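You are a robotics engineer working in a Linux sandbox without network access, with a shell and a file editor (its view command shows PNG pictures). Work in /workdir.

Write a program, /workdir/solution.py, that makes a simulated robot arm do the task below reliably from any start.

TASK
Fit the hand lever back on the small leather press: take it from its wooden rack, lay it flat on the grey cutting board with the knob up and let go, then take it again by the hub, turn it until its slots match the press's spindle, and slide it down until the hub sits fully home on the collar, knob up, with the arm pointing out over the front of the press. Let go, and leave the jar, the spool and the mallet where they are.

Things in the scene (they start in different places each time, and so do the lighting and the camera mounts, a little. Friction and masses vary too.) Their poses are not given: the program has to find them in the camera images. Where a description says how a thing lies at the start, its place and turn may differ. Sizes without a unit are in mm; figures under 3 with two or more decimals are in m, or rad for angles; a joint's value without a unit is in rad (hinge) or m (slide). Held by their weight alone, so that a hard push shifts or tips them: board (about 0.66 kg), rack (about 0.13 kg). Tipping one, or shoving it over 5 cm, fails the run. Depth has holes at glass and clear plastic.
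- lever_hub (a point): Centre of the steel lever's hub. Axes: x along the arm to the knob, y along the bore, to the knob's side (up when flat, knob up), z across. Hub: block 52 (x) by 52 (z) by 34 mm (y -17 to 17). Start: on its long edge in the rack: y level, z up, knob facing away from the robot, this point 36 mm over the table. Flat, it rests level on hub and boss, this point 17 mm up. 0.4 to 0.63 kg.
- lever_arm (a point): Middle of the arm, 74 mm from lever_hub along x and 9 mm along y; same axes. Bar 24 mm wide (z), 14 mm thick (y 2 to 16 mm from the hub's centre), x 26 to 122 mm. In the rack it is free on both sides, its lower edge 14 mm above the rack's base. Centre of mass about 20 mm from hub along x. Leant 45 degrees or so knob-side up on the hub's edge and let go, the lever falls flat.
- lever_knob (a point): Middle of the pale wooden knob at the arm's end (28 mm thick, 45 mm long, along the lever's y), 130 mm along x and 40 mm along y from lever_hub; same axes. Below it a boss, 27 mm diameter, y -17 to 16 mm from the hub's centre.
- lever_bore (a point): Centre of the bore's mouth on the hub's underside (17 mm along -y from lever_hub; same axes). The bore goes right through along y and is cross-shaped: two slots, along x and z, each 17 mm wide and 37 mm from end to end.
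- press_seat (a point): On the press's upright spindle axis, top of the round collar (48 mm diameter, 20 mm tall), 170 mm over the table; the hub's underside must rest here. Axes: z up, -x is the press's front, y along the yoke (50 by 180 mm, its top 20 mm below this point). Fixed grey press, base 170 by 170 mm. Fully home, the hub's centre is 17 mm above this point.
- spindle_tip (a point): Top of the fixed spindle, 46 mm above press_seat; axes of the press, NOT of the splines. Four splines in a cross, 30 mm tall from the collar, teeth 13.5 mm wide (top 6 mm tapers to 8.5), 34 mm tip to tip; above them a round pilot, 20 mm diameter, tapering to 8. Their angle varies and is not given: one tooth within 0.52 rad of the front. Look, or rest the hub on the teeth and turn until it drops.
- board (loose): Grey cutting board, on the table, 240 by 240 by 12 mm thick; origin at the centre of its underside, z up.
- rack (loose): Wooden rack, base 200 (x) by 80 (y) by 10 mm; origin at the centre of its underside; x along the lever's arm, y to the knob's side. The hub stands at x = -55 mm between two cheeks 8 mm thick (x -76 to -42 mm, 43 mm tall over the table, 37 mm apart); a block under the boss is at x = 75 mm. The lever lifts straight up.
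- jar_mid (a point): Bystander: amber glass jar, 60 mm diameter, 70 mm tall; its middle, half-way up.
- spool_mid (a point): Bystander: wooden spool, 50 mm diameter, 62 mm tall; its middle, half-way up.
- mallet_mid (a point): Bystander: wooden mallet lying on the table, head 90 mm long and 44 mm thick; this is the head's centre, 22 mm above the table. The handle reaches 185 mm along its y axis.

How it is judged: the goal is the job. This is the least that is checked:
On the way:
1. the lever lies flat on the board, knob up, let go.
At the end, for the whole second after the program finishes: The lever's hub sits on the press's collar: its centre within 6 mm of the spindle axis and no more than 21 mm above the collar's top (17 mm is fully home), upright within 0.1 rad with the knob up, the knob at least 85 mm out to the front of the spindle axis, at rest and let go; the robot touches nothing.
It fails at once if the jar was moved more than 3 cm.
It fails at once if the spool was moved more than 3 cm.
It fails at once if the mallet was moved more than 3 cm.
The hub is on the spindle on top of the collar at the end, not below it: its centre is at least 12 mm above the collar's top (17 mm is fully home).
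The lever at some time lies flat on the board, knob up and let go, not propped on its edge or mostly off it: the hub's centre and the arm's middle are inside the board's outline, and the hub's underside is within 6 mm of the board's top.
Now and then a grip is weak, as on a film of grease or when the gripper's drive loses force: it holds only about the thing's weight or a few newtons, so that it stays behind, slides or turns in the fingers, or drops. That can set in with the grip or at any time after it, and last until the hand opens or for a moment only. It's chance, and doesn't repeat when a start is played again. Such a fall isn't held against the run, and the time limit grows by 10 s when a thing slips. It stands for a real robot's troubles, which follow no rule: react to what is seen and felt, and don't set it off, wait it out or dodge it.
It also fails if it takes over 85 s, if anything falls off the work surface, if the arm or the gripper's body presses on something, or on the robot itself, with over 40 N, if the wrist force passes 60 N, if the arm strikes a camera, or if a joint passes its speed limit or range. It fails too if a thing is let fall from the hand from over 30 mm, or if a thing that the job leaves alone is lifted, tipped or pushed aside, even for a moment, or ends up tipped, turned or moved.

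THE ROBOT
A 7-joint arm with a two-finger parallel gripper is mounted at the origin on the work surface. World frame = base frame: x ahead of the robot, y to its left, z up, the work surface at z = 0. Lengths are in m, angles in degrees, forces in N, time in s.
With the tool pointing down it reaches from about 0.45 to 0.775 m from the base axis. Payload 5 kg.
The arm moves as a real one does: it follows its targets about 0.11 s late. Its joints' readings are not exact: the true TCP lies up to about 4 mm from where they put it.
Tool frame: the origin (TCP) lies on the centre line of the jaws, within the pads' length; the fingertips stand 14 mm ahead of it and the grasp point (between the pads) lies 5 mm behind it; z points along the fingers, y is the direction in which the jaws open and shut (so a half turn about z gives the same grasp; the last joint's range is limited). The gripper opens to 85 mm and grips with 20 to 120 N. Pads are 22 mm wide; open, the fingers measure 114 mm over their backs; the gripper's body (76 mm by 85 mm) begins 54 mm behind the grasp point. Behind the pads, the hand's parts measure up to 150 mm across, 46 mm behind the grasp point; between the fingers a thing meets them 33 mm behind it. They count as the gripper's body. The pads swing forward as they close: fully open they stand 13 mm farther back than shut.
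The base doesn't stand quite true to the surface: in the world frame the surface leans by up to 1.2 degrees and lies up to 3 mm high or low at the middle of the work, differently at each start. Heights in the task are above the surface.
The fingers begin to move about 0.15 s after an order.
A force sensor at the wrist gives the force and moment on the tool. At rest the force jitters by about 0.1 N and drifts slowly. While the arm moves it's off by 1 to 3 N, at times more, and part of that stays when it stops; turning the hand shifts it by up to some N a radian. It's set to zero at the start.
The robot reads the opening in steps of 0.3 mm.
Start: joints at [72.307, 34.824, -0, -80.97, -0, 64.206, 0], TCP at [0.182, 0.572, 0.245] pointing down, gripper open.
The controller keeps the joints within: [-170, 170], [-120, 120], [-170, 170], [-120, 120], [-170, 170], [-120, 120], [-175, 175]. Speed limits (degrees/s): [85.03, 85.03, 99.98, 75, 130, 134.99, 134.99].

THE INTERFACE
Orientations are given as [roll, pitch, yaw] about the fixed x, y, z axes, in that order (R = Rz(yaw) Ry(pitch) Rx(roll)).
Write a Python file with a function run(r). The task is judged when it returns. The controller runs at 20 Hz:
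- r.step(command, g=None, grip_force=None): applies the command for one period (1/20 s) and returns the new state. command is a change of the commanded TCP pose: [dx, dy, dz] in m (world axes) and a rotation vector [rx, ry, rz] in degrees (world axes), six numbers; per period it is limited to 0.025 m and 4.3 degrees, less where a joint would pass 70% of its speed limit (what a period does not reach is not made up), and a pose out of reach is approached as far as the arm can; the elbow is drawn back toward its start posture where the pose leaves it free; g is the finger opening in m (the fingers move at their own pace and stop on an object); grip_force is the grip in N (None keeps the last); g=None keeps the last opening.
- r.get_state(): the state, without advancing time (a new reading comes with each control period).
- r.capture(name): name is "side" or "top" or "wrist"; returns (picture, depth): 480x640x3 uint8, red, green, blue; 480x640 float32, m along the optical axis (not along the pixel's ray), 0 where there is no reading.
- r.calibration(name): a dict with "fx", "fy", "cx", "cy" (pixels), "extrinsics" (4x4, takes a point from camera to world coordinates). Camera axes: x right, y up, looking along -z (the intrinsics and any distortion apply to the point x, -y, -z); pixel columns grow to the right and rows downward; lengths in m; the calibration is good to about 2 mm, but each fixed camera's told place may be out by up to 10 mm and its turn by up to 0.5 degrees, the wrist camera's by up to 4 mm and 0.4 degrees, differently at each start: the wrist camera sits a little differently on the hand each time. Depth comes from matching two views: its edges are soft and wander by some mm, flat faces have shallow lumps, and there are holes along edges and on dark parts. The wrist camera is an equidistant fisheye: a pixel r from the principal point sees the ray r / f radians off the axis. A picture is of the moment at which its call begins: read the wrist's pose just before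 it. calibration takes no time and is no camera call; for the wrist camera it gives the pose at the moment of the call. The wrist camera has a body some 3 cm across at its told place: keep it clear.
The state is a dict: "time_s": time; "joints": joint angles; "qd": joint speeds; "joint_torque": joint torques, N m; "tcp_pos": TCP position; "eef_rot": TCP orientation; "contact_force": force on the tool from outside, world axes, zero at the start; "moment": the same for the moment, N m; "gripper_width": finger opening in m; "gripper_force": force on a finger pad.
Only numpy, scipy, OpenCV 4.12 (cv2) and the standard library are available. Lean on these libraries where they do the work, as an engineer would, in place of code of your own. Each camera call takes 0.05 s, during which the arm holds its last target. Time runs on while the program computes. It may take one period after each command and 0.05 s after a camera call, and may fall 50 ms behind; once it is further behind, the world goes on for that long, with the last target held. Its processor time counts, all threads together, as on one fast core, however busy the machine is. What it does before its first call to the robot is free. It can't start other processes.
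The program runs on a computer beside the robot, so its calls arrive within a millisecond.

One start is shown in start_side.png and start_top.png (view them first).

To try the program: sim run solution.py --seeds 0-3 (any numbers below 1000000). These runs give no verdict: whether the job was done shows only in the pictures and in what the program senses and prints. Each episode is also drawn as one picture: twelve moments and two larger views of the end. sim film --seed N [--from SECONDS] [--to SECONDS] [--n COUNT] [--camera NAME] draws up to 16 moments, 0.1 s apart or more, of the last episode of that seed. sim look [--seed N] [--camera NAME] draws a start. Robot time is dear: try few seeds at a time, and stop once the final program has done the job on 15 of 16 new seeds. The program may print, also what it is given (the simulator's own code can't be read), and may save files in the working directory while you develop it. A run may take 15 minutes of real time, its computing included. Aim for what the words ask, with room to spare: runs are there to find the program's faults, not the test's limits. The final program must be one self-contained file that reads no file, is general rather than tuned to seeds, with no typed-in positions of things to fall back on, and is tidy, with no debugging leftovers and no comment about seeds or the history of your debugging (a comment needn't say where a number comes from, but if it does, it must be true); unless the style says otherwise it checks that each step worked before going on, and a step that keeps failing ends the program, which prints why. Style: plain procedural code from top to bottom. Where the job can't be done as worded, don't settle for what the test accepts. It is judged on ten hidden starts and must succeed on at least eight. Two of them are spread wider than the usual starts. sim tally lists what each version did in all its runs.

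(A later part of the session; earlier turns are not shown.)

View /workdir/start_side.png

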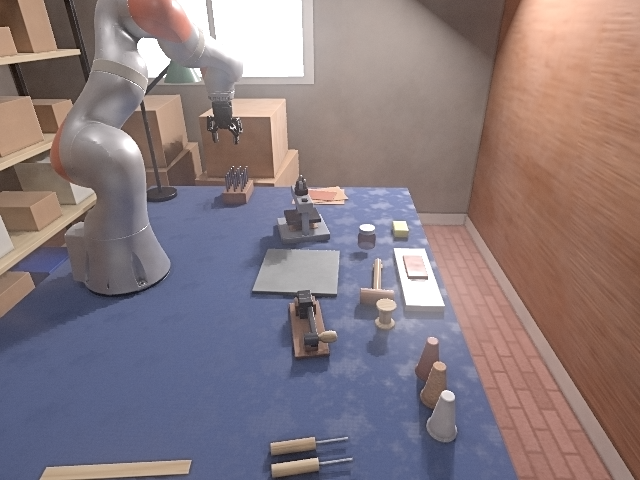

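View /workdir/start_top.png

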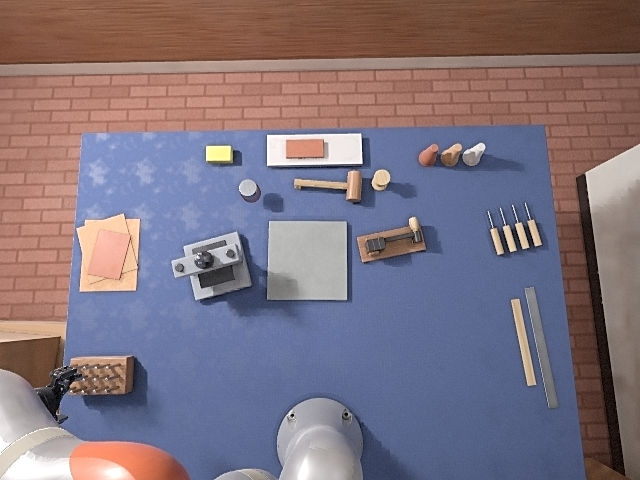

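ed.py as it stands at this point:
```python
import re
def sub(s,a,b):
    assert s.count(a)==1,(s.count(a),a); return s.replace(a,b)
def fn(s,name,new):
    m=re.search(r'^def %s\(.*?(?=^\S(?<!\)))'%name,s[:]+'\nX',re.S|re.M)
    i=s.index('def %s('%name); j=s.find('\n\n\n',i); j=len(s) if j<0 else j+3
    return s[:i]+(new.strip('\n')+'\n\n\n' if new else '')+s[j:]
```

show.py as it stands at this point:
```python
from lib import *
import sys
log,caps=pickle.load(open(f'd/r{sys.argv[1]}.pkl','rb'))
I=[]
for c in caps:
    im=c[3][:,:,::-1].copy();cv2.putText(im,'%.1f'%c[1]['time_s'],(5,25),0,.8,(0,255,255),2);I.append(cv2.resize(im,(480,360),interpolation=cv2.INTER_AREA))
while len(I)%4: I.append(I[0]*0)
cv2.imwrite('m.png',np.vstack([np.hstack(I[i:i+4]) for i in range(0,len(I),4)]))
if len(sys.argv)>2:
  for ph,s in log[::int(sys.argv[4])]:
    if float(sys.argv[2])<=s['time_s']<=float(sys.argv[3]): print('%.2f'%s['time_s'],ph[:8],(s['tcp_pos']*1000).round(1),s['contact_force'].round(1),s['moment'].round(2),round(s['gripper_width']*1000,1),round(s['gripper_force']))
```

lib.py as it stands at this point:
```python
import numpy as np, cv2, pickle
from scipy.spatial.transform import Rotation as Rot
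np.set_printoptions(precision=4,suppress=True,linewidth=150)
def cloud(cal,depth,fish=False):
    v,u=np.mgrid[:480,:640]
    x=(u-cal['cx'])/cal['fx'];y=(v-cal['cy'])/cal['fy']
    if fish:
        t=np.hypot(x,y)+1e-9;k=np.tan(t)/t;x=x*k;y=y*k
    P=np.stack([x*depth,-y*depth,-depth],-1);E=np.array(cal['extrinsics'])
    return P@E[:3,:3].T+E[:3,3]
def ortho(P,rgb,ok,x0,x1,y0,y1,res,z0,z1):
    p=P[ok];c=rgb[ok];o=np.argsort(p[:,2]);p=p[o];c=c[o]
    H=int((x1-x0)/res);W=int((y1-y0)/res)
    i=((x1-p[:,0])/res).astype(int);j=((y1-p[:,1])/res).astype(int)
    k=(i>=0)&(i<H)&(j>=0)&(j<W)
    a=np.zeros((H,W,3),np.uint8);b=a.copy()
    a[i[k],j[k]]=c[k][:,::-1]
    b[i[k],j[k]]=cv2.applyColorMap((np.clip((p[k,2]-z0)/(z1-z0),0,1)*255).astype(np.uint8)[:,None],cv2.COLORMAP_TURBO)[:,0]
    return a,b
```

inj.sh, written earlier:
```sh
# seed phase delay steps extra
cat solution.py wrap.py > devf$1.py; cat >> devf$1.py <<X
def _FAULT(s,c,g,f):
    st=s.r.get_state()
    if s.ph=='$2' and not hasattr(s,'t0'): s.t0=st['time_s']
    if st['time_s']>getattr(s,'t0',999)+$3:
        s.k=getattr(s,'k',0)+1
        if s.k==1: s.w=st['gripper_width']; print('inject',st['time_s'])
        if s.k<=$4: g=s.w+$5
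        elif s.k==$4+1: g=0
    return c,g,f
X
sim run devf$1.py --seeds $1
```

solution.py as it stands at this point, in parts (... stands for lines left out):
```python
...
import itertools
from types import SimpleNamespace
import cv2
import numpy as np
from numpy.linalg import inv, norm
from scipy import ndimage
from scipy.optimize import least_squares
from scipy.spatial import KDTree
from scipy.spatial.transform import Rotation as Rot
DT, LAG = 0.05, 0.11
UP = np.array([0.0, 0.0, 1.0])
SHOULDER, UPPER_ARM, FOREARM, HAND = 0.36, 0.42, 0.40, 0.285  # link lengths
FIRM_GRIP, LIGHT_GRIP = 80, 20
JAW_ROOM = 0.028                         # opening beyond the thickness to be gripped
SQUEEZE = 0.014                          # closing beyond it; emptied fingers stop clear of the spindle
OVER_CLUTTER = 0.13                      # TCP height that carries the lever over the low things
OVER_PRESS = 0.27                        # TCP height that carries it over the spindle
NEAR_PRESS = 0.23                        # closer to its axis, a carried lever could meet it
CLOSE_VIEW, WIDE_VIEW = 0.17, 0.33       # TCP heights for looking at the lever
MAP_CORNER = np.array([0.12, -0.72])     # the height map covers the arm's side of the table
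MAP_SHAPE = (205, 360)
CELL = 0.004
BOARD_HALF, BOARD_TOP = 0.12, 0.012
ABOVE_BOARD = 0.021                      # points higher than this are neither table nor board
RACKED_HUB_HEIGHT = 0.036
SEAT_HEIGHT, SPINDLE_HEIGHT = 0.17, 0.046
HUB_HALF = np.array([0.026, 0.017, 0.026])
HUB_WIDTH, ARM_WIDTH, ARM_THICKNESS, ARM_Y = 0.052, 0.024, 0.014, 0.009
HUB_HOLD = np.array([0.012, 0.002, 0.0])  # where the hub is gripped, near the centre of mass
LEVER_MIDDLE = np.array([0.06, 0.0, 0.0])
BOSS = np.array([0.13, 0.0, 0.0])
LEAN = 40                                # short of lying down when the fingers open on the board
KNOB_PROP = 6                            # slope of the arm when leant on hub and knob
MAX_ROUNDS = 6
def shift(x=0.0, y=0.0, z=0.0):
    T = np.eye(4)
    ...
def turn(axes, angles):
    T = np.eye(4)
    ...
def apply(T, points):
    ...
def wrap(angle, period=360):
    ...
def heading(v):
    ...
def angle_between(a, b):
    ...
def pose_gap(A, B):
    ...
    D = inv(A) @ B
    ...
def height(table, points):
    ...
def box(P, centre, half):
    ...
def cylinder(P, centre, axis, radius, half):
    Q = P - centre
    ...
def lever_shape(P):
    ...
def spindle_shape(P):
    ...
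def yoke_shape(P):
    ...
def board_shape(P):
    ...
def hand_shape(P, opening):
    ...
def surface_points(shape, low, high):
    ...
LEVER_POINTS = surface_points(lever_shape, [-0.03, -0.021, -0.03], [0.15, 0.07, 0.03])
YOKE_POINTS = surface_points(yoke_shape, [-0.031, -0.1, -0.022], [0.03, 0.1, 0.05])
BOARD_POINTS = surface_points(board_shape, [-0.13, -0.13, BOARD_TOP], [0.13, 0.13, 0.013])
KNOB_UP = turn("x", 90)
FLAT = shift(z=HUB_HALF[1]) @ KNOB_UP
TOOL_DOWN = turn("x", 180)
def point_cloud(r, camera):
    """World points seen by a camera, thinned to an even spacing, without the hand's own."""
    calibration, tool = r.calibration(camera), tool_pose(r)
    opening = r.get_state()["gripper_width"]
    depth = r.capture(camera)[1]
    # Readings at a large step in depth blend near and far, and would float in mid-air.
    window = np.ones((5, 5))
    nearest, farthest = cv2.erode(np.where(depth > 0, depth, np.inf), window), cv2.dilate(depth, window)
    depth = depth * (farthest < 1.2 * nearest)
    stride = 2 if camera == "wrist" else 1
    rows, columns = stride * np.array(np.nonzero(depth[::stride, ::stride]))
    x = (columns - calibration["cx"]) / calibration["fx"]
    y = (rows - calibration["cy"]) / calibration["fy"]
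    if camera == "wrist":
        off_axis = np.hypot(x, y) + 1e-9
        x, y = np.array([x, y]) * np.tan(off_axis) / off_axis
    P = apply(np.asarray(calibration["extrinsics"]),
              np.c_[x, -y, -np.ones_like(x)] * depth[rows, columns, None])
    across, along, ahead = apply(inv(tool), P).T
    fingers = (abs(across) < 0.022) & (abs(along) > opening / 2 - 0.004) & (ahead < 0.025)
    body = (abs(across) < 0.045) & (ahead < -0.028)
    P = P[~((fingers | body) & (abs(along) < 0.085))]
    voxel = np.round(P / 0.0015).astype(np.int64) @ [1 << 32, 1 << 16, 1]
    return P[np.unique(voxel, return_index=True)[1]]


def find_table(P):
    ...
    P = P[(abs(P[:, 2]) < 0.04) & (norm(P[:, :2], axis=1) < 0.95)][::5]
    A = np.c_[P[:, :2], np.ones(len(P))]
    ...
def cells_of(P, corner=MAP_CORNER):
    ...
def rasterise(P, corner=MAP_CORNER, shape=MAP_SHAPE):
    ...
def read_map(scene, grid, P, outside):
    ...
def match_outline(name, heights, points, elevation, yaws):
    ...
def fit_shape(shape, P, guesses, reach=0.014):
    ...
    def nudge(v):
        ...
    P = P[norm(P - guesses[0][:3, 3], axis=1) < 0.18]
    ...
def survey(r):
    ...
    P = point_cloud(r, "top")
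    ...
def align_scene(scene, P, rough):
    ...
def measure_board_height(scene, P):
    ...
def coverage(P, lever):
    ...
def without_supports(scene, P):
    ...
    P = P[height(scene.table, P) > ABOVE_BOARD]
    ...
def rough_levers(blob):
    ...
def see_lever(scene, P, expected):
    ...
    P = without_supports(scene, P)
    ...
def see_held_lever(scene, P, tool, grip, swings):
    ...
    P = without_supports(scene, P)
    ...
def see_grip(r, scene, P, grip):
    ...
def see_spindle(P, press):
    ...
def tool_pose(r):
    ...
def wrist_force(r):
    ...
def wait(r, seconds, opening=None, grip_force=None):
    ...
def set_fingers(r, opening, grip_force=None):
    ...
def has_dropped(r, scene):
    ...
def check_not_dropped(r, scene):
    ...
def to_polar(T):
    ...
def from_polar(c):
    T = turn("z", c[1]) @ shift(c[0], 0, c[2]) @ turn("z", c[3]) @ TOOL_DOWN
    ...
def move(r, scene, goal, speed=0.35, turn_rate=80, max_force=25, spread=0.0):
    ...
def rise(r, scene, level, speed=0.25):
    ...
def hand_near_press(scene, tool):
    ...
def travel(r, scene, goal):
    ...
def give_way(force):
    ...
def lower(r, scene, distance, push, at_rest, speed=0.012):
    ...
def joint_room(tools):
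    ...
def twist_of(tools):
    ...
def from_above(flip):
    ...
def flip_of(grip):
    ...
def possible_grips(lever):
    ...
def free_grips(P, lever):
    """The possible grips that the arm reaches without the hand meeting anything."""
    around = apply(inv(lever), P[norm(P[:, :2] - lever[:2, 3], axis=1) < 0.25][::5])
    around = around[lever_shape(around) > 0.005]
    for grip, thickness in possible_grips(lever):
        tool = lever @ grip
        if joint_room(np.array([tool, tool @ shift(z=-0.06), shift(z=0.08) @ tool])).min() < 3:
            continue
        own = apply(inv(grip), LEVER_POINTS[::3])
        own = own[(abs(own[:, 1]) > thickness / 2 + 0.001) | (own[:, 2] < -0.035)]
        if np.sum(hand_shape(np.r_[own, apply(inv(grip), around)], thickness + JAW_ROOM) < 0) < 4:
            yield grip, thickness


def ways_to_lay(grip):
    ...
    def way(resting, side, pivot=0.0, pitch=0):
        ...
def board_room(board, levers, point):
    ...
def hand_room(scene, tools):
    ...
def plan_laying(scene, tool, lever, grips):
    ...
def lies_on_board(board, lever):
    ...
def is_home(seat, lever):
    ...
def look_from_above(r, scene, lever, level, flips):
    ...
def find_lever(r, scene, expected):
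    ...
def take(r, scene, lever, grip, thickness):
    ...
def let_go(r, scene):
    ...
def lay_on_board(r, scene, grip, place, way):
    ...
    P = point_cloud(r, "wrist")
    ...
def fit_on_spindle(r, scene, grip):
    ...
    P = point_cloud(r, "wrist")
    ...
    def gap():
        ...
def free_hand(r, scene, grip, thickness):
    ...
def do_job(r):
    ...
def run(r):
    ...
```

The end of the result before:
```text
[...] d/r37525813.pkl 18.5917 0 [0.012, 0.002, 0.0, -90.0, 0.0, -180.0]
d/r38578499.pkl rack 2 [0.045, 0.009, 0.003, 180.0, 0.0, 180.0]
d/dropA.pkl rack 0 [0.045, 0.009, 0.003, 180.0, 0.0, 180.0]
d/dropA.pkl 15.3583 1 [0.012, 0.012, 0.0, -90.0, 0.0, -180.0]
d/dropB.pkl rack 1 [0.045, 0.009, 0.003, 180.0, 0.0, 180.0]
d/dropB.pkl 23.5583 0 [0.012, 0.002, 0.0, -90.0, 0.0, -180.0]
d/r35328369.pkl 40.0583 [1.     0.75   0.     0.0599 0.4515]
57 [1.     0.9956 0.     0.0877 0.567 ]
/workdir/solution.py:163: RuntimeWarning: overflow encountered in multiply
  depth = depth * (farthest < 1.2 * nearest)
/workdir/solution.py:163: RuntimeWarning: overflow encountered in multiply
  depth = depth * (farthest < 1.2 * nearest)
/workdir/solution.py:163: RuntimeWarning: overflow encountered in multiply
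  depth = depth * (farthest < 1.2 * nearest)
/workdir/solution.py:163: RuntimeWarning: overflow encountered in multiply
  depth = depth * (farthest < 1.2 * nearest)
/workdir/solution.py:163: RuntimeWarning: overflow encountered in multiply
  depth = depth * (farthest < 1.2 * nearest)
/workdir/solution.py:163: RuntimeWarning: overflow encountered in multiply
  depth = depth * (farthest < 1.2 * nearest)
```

```bash
cd /workdir; cat > e11.py <<'E'
from ed import *
s=open('solution.py').read()
s=sub(s,'farthest < 1.2 * nearest','nearest > 0.83 * farthest')
s=sub(s,'''    around = around[lever_shape(around) > 0.005]
''','''    around = np.r_[around[lever_shape(around) > 0.005], LEVER_POINTS[::3]]
''')
s=sub(s,'''        own = apply(inv(grip), LEVER_POINTS[::3])
        own = own[(abs(own[:, 1]) > thickness / 2 + 0.001) | (own[:, 2] < -0.035)]
        if np.sum(hand_shape(np.r_[own, apply(inv(grip), around)], thickness + JAW_ROOM) < 0) < 4:''','''        local = apply(inv(grip), around)
        between_jaws = (abs(local[:, 1]) < thickness / 2 + 0.001) & (local[:, 2] > -0.035)
        if np.sum(hand_shape(local[~between_jaws], thickness + JAW_ROOM) < 0) < 4:''')
open('solution.py','w').write(s)
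E
grep -q between_jaws solution.py || python3 e11.py; bash inj.sh 14 fit_on_spindle 1.9 4 0.02 | grep -v see_grip
cat solution.py wrap.py > devs.py; cat >> devs.py <<'E'
_ss=see_spindle
def see_spindle(P,press): return _ss(P,press)@shift(0.002,0.003)@turn('z',20)
E
sim run devs.py --seeds 16 | grep -v plan_lay
```

```text
seed 14: ran (64.33 s, 3.88 s of it while the program computed)
  peaks (forces smoothed over 0.04 s; joint_speed as a share of its limit): {'wrist_N': 16.89, 'joint_speed': 0.7}
  printed:
    1.7 plan_laying [45.0, 9.0, 3.0, 180.0, 0.0, 180.0] 0.014 [512.2, -105.1, 17.1, 0.2, 0.7, 154.0] 0
    4.2 align_scene [502.3, 268.5, 37.3, -0.9, -0.4, -81.0]
    4.2 plan_laying [45.0, 9.0, 3.0, 180.0, 0.0, 180.0] 0.014 [518.8, -119.2, 16.9, 0.2, 0.7, 154.0] 0
    18.2 lay_on_board None
    19.2 see_lever 0.8571428571428571 [512.1, -128.0, 33.6, 90.4, 1.3, 164.1]
    inject 26.325
    Recovering: the lever is not where it should be in the hand.
    27.8 free_hand [408.3, -385.0, 267.7, 90.9, 0.7, -167.9]
    29.0 see_lever 0.9090909090909091 [357.3, -454.5, 32.0, -1.4, 0.5, -154.4]
    29.1 plan_laying [45.0, 9.0, 3.0, 180.0, 0.0, 180.0] 0.014 [518.8, -119.2, 17.5, 0.2, 0.7, 154.0] 0
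    45.3 lay_on_board None
    46.4 see_lever 0.8695652173913043 [512.2, -128.9, 33.6, 90.5, 1.3, 164.2]
    54.3 see_spindle [461.8, -368.0, 175.6, 0.7, 0.3, -159.0]
    61.8 fit_on_spindle None
    63.0 see_lever 0.8529411764705882 [460.4, -367.3, 192.8, 90.4, 0.7, -159.3]
    Done: the lever is home on the press.
    log 36369759
seed 14 drawn, picture: /workdir/pics/film_58_14.png
1 run
seed 16: stopped at 46.33 s: the force at the wrist passed 60 N (46.33 s, 4.89 s of it while the program computed)
  peaks (forces smoothed over 0.04 s; joint_speed as a share of its limit): {'wrist_N': 65.26, 'joint_speed': 0.7}
  printed:
    4.3 align_scene [527.1, 245.4, 40.5, -1.7, -0.5, -82.3]
    9.4 see_grip [45.5, 11.8, 2.6, -179.4, -0.1, -178.1]
    12.0 see_grip [45.2, 11.5, 2.5, -179.1, -0.1, -178.3]
    18.4 lay_on_board None
    19.8 see_lever 0.6212121212121212 [471.1, -89.9, 36.7, 90.4, 0.3, 153.3]
    20.8 see_lever 0.8260869565217391 [470.4, -90.3, 36.6, 90.8, 0.4, 153.1]
    25.9 see_grip [12.9, 2.2, -1.6, -90.4, 0.2, 179.9]
    28.2 see_grip [12.9, 2.2, -1.6, -90.4, 0.2, 179.9]
    28.3 see_spindle [628.7, -220.7, 178.5, 0.8, -0.1, 174.4]
    29.4 see_grip [12.9, 2.2, -1.6, -90.4, -0.1, 179.8]
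    32.2 see_grip [13.0, 2.3, -1.6, -90.4, 0.1, 180.0]
    33.7 see_grip [12.9, 2.2, -1.5, -90.2, 0.2, 179.9]
    35.8 see_grip [13.0, 2.2, -1.4, -90.3, 0.2, -179.8]
    Recovering: the hand bumped into something.
    log 35690541
seed 16 drawn, picture: /workdir/pics/film_59_16.png
1 run
```

```bash
cd /workdir; python3 show.py 35690541 30.8 39.5 2;python3 show.py 35690541 39.5 47 6; python3 -c "
from lib import *
log,caps=pickle.load(open('d/r35690541.pkl','rb'))
lim=np.array([85,85,100,75,130,135,135])
for ph,s in log[::3]:
    if (abs(s['qd'])/lim).max()>.66: print(s['time_s'],ph,s['joints'].round(),s['qd'].round())
for ph,s in log[-3:]: print(s['tcp_pos'],s['contact_force'])
"
```

View /workdir/m.png

```text
30.87 see_grip [ 615.9 -220.1  237.9] [-1.4  0.5 -5.5] [ 0.06  0.05 -0.04] 50.5 84
30.97 see_grip [ 615.9 -220.1  236.7] [-1.4  0.6 -5.3] [ 0.06  0.04 -0.04] 50.5 84
31.07 see_grip [ 616.  -220.2  235.6] [-0.7  1.4 -5. ] [ 0.21 -0.08 -0.04] 50.5 84
31.17 see_grip [ 616.1 -220.1  234.4] [ 0.4  3.  -3.1] [ 0.57 -0.39  0.01] 50.5 84
31.27 see_grip [ 616.2 -219.9  233.3] [ 1.1  4.5 -5.2] [ 0.93 -0.54  0.04] 50.5 84
31.37 see_grip [ 616.3 -219.8  232.1] [ 2.1  5.9 -4.4] [ 1.15 -0.8   0.06] 50.5 84
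31.47 see_grip [ 616.4 -219.6  230.9] [ 2.3  5.9 -4.6] [ 1.2  -0.85  0.07] 50.5 84
31.57 see_grip [ 616.4 -219.6  229.7] [ 2.4  5.7 -4.8] [ 1.16 -0.82  0.06] 50.5 84
31.67 see_grip [ 616.5 -219.5  228.4] [ 2.   5.6 -4.4] [ 1.09 -0.75  0.06] 50.5 84
31.77 see_grip [ 616.6 -219.5  227.5] [-1.4  5.3  8.2] [ 1.09 -0.27  0.06] 50.5 85
31.87 see_grip [ 616.8 -219.5  227.4] [0.3 4.4 4.5] [ 0.87 -0.52  0.03] 50.5 85
31.97 see_grip [ 616.7 -219.5  227.6] [0.9 4.  1.6] [ 0.79 -0.63  0.02] 50.5 85
32.24 see_grip [ 616.7 -219.5  227.7] [1.1 3.5 1.2] [ 0.71 -0.65  0.02] 50.5 85
32.34 see_grip [ 616.7 -219.6  227.8] [ 1.6  3.  -1.3] [ 0.54 -0.73 -0.02] 50.5 85
32.44 see_grip [ 616.6 -220.   228.3] [ 0.6  3.1 -6.5] [ 0.45 -0.3  -0.02] 50.5 84
32.54 see_grip [ 616.6 -220.9  229.8] [-1.1  1.7 -5. ] [ 0.22 -0.1  -0.03] 50.5 84
32.64 see_grip [ 616.6 -221.6  231. ] [-1.1  1.3 -5.6] [ 0.15 -0.06 -0.02] 50.5 84
32.74 see_grip [ 616.6 -221.8  231.3] [-1.   1.1 -5.6] [ 0.13 -0.04 -0.03] 50.5 84
32.84 see_grip [ 616.6 -221.8  231.4] [-1.   1.  -5.7] [ 0.14 -0.05 -0.04] 50.5 84
32.94 see_grip [ 616.6 -221.8  231.1] [-1.   0.9 -5.3] [ 0.16 -0.05 -0.04] 50.5 84
33.04 see_grip [ 616.6 -221.9  230.2] [-1.1  1.5 -5.3] [ 0.19 -0.06 -0.03] 50.5 84
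33.14 see_grip [ 616.6 -221.9  229. ] [-0.9  1.2 -5.3] [ 0.2  -0.09 -0.03] 50.5 84
33.24 see_grip [ 616.7 -221.8  227.9] [-2.8  1.7  4.1] [ 0.33  0.09 -0.02] 50.5 85
33.34 see_grip [ 616.9 -222.   227.4] [-4.6  1.6 16.3] [0.49 0.25 0.  ] 50.5 87
33.44 see_grip [ 616.9 -222.   227.7] [-1.1  1.2  4.6] [ 0.23 -0.24 -0.04] 50.5 86
33.54 see_grip [ 616.9 -222.   227.8] [-0.8  1.1  3.8] [ 0.2  -0.31 -0.04] 50.5 85
33.83 see_grip [ 616.9 -222.   227.8] [-0.6  1.3  3.6] [ 0.25 -0.31 -0.02] 50.5 85
33.93 see_grip [ 616.8 -221.7  227.9] [-2.1  1.9  1. ] [ 0.35 -0.11 -0.  ] 50.5 85
34.03 see_grip [ 616.7 -220.8  228.3] [-0.3  2.  -6.8] [ 0.52 -0.22  0.01] 50.5 84
34.13 see_grip [ 616.7 -219.3  229.3] [ 1.3  5.6 -6.7] [ 1.04 -0.53  0.05] 50.5 84
34.23 see_grip [ 616.8 -218.   230.4] [ 3.3  4.5 -6.5] [ 0.81 -0.91  0.02] 50.5 84
34.33 see_grip [ 616.9 -217.2  231.1] [ 3.3  5.  -5.7] [ 0.9  -1.01  0.02] 50.5 84
34.43 see_grip [ 616.9 -217.   231.3] [ 3.5  5.  -6.2] [ 0.95 -1.04  0.05] 50.5 84
34.53 see_grip [ 616.9 -217.   231.3] [ 3.5  4.9 -6.4] [ 0.94 -1.04  0.05] 50.5 84
34.63 see_grip [ 616.9 -217.   231.1] [ 3.4  4.4 -4.6] [ 0.77 -1.05  0.03] 50.5 84
34.73 see_grip [ 617.1 -217.   230.1] [ 3.4  3.7 -4.7] [ 0.7  -1.04  0.02] 50.5 84
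34.83 see_grip [ 617.1 -217.   228.9] [ 2.9  4.1 -4.6] [ 0.67 -0.99  0.02] 50.5 84
34.93 see_grip [ 617.2 -216.9  227.7] [ 2.5  3.7 -4.7] [ 0.62 -0.92  0.01] 50.5 84
35.03 see_grip [ 617.3 -216.9  226.6] [ 3.2  2.3 -3.6] [ 0.41 -1.05 -0.03] 50.5 84
35.13 see_grip [ 617.5 -217.   225.5] [ 4.   3.1 -0.5] [ 0.53 -1.27 -0.07] 50.5 85
35.23 see_grip [ 617.8 -216.8  224.5] [5.4 5.2 3.1] [ 0.97 -1.7  -0.1 ] 50.5 85
35.33 see_grip [ 618.2 -216.6  223.4] [7.4 6.8 5.7] [ 1.39 -2.17 -0.11] 50.5 85
35.43 see_grip [ 618.6 -216.4  222.5] [9.2 8.1 7.4] [ 1.63 -2.55 -0.15] 50.5 86
35.53 see_grip [ 618.7 -216.3  222.7] [9.3 6.3 0.3] [ 1.3  -2.48 -0.12] 50.5 85
35.63 see_grip [ 618.6 -216.3  222.8] [ 9.   6.4 -0.1] [ 1.29 -2.47 -0.11] 50.5 85
35.94 see_grip [ 618.6 -216.3  222.8] [9.3 6.3 0.1] [ 1.24 -2.47 -0.13] 50.5 85
36.04 see_grip [ 618.7 -216.6  223.1] [9.1 6.9 1.8] [ 1.29 -2.46 -0.2 ] 50.5 85
36.14 see_grip [ 618.7 -217.5  223.8] [ 4.5  7.7 12. ] [ 1.42 -1.65 -0.53] 50.5 86
36.24 see_grip [ 618.8 -219.   225.2] [-1.9  8.3 27.1] [ 1.47 -0.24 -0.84] 50.5 88
36.34 see_grip [ 618.9 -220.4  226.1] [-0.7 -4.4 28. ] [-1.13 -0.34 -0.07] 50.5 88
36.44 see_grip [ 618.6 -219.5  226.4] [-4.4 -1.3 32.5] [-0.73  0.08 -0.03] 50.5 89
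36.54 see_grip [ 618.6 -219.1  226.5] [-5.   1.2 33.6] [-0.28  0.12 -0.05] 50.5 89
36.64 free_han [ 618.5 -219.1  226.5] [-4.8  1.8 33.5] [-0.15  0.1  -0.05] 50.5 89
36.74 free_han [ 618.6 -219.   226.5] [-4.6  1.9 33.5] [-0.15  0.07 -0.06] 50.5 89
36.84 free_han [ 618.6 -219.   226.5] [-4.5  1.9 33.7] [-0.14  0.06 -0.05] 50.5 89
36.94 free_han [ 618.6 -219.   226.5] [-4.6  1.9 33.6] [-0.13  0.07 -0.06] 50.5 89
37.04 free_han [ 618.6 -219.   226.5] [-4.3  2.  32.8] [-0.15  0.02 -0.06] 50.5 89
37.14 free_han [ 618.5 -218.9  227.2] [1.2 0.3 3.1] [-0.11 -0.66 -0.03] 50.5 85
37.24 free_han [ 617.6 -218.6  233.5] [-0.  -0.2 -9.2] [-0.19 -0.29 -0.05] 50.5 84
37.34 free_han [ 617.6 -218.3  251.3] [-1.9  0.5 -8. ] [ 0.06  0.02 -0.05] 50.5 84
37.44 free_han [ 617.9 -218.1  274.9] [-0.6  1.5 -7.6] [ 0.05  0.02 -0.05] 50.5 84
37.54 free_han [ 618.1 -217.7  299.6] [-0.5  0.6 -5.6] [ 0.06  0.02 -0.05] 50.5 84
37.64 free_han [ 618.2 -217.4  323.3] [-2.1  1.1 -3.4] [ 0.06  0.03 -0.04] 50.5 84
37.74 free_han [ 618.3 -217.2  340.4] [-1.7  1.3 -2.2] [ 0.05  0.03 -0.04] 50.5 84
37.84 free_han [ 618.3 -217.1  347.3] [-1.4  0.7 -4.2] [ 0.06  0.02 -0.04] 50.5 84
37.94 free_han [ 618.2 -217.   348.5] [-1.5  0.7 -5.5] [ 0.06  0.04 -0.05] 50.5 84
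38.04 free_han [ 618.1 -217.   348.6] [-1.4  0.6 -5.7] [ 0.05  0.03 -0.05] 50.5 84
38.14 free_han [ 618.2 -217.   348.7] [-1.4  0.8 -6. ] [ 0.06  0.04 -0.04] 50.5 84
38.24 free_han [ 618.5 -217.1  349.4] [-1.6  0.6 -6. ] [ 0.06  0.02 -0.04] 50.5 84
38.34 free_han [ 618.8 -217.2  350.1] [-1.6  0.7 -5.6] [ 0.05  0.03 -0.04] 50.5 84
38.44 free_han [ 619.  -217.3  350.5] [-1.5  0.9 -5.6] [ 0.06  0.03 -0.04] 50.5 84
38.54 free_han [ 619.  -217.2  350.5] [-1.4  0.6 -5.7] [ 0.06  0.03 -0.04] 50.5 84
38.69 plan_lay [ 618.8 -217.   350.4] [-0.9 -0.5 -5.5] [-0.05 -0.02 -0.04] 50.5 84
38.79 plan_lay [ 615.9 -211.8  348.5] [ 1.  -3.8 -4.2] [-0.29 -0.16 -0.05] 50.5 84
38.89 plan_lay [ 606.4 -195.3  342.8] [-0.9  0.7 -6.3] [-0.04 -0.05 -0.04] 50.5 84
38.99 plan_lay [ 592.9 -173.9  335.4] [-0.   1.4 -5.4] [ 0.04 -0.02 -0.04] 50.5 84
39.09 plan_lay [ 577.2 -152.3  327.3] [-1.7  0.2 -4.5] [ 0.06 -0.01 -0.04] 50.5 84
39.19 plan_lay [ 559.5 -131.1  318.7] [-1.8  0.8 -4.7] [ 0.06 -0.02 -0.03] 50.5 84
39.29 plan_lay [ 539.9 -110.6  309.7] [-1.5 -0.1 -4.7] [ 0.07 -0.02 -0.04] 50.5 84
39.39 plan_lay [519.6 -92.  300.7] [-3.5  2.7 -6.4] [ 0.26  0.23 -0.03] 50.5 84
39.49 plan_lay [506.5 -81.1 295.2] [-3.6  3.  -6.4] [ 0.25  0.27 -0.02] 50.5 84
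39.59 plan_lay [502.7 -78.3 293.6] [-2.   0.9 -6. ] [ 0.1   0.09 -0.03] 50.5 84
39.89 plan_lay [499.3 -74.  291.7] [ 0.9 -3.2 -5. ] [-0.21 -0.16 -0.03] 50.5 84
40.19 plan_lay [473.4 -43.1 279.1] [-2.1  1.6 -6.6] [ 0.14  0.13 -0.03] 50.5 84
40.49 plan_lay [472.4 -41.9 277. ] [-0.6  0.1 -3.1] [ 0.03  0.03 -0.03] 50.5 84
40.79 plan_lay [472.6 -42.  215.3] [-0.5  0.5 -8. ] [ 0.04  0.01 -0.02] 50.5 84
41.09 plan_lay [472.2 -41.9 183. ] [-0.9  0.2 -5.9] [ 0.04  0.01 -0.02] 50.5 84
42.49 plan_lay [472.4 -41.9 179.3] [-0.8  0.2 -4.6] [ 0.03  0.02 -0.03] 50.5 84
42.79 plan_lay [472.4 -42.  152.7] [-1.2  0.6 -5.9] [ 0.04  0.02 -0.03] 50.5 84
43.09 plan_lay [472.4 -41.9 122.9] [-0.7  0.3 -5. ] [ 0.04  0.01 -0.03] 50.5 84
43.39 plan_lay [472.4 -41.9  93. ] [-1.5 -0.5 -5.2] [ 0.03  0.02 -0.03] 50.5 84
43.69 plan_lay [472.3 -41.9  64.7] [-0.4  0.  -6.5] [ 0.03  0.01 -0.02] 50.5 84
43.99 plan_lay [472.3 -41.9  58.4] [-0.9  0.2 -5.6] [ 0.03  0.01 -0.03] 50.5 84
44.29 plan_lay [472.3 -41.9  58.3] [-0.9  0.2 -5.7] [ 0.04  0.02 -0.02] 50.5 84
44.59 plan_lay [472.3 -42.   55.5] [-1.   0.4 -5.4] [ 0.03  0.02 -0.03] 50.5 84
44.89 plan_lay [472.3 -42.   51.3] [-1.2  0.3 -5.6] [ 0.04  0.02 -0.03] 50.5 84
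45.19 plan_lay [472.3 -42.1  47.1] [-0.9  0.5 -5.6] [ 0.04  0.01 -0.03] 50.5 84
45.49 plan_lay [472.3 -42.2  42.9] [-1.1  0.2 -5.6] [ 0.03  0.02 -0.02] 50.5 84
45.79 plan_lay [472.3 -42.2  38.7] [-2.   0.1 -1.1] [ 0.05 -0.05 -0.02] 50.5 85
46.09 plan_lay [472.3 -42.2  38.9] [-1.1  0.3 -5.3] [ 0.03  0.01 -0.03] 50.5 85
38.9917 plan_laying [-17.  33.   2. -70.  -2.  77. -24.] [ 10. -25.   8. -52.  -4. -26. -12.]
39.1417 plan_laying [-16.  29.   3. -78.  -3.  73. -26.] [  8. -26.  10. -52.  -3. -26. -14.]
39.2917 plan_laying [-15.  25.   5. -86.  -3.  69. -28.] [  7. -26.  10. -52.  -3. -26. -16.]
[ 0.4723 -0.0422  0.0389] [-1.042   0.2404 -4.5542]
[ 0.4723 -0.0422  0.0386] [-2.8962  0.0996  5.7522]
[ 0.4725 -0.0423  0.0383] [-11.3179   0.99    57.2993]
```

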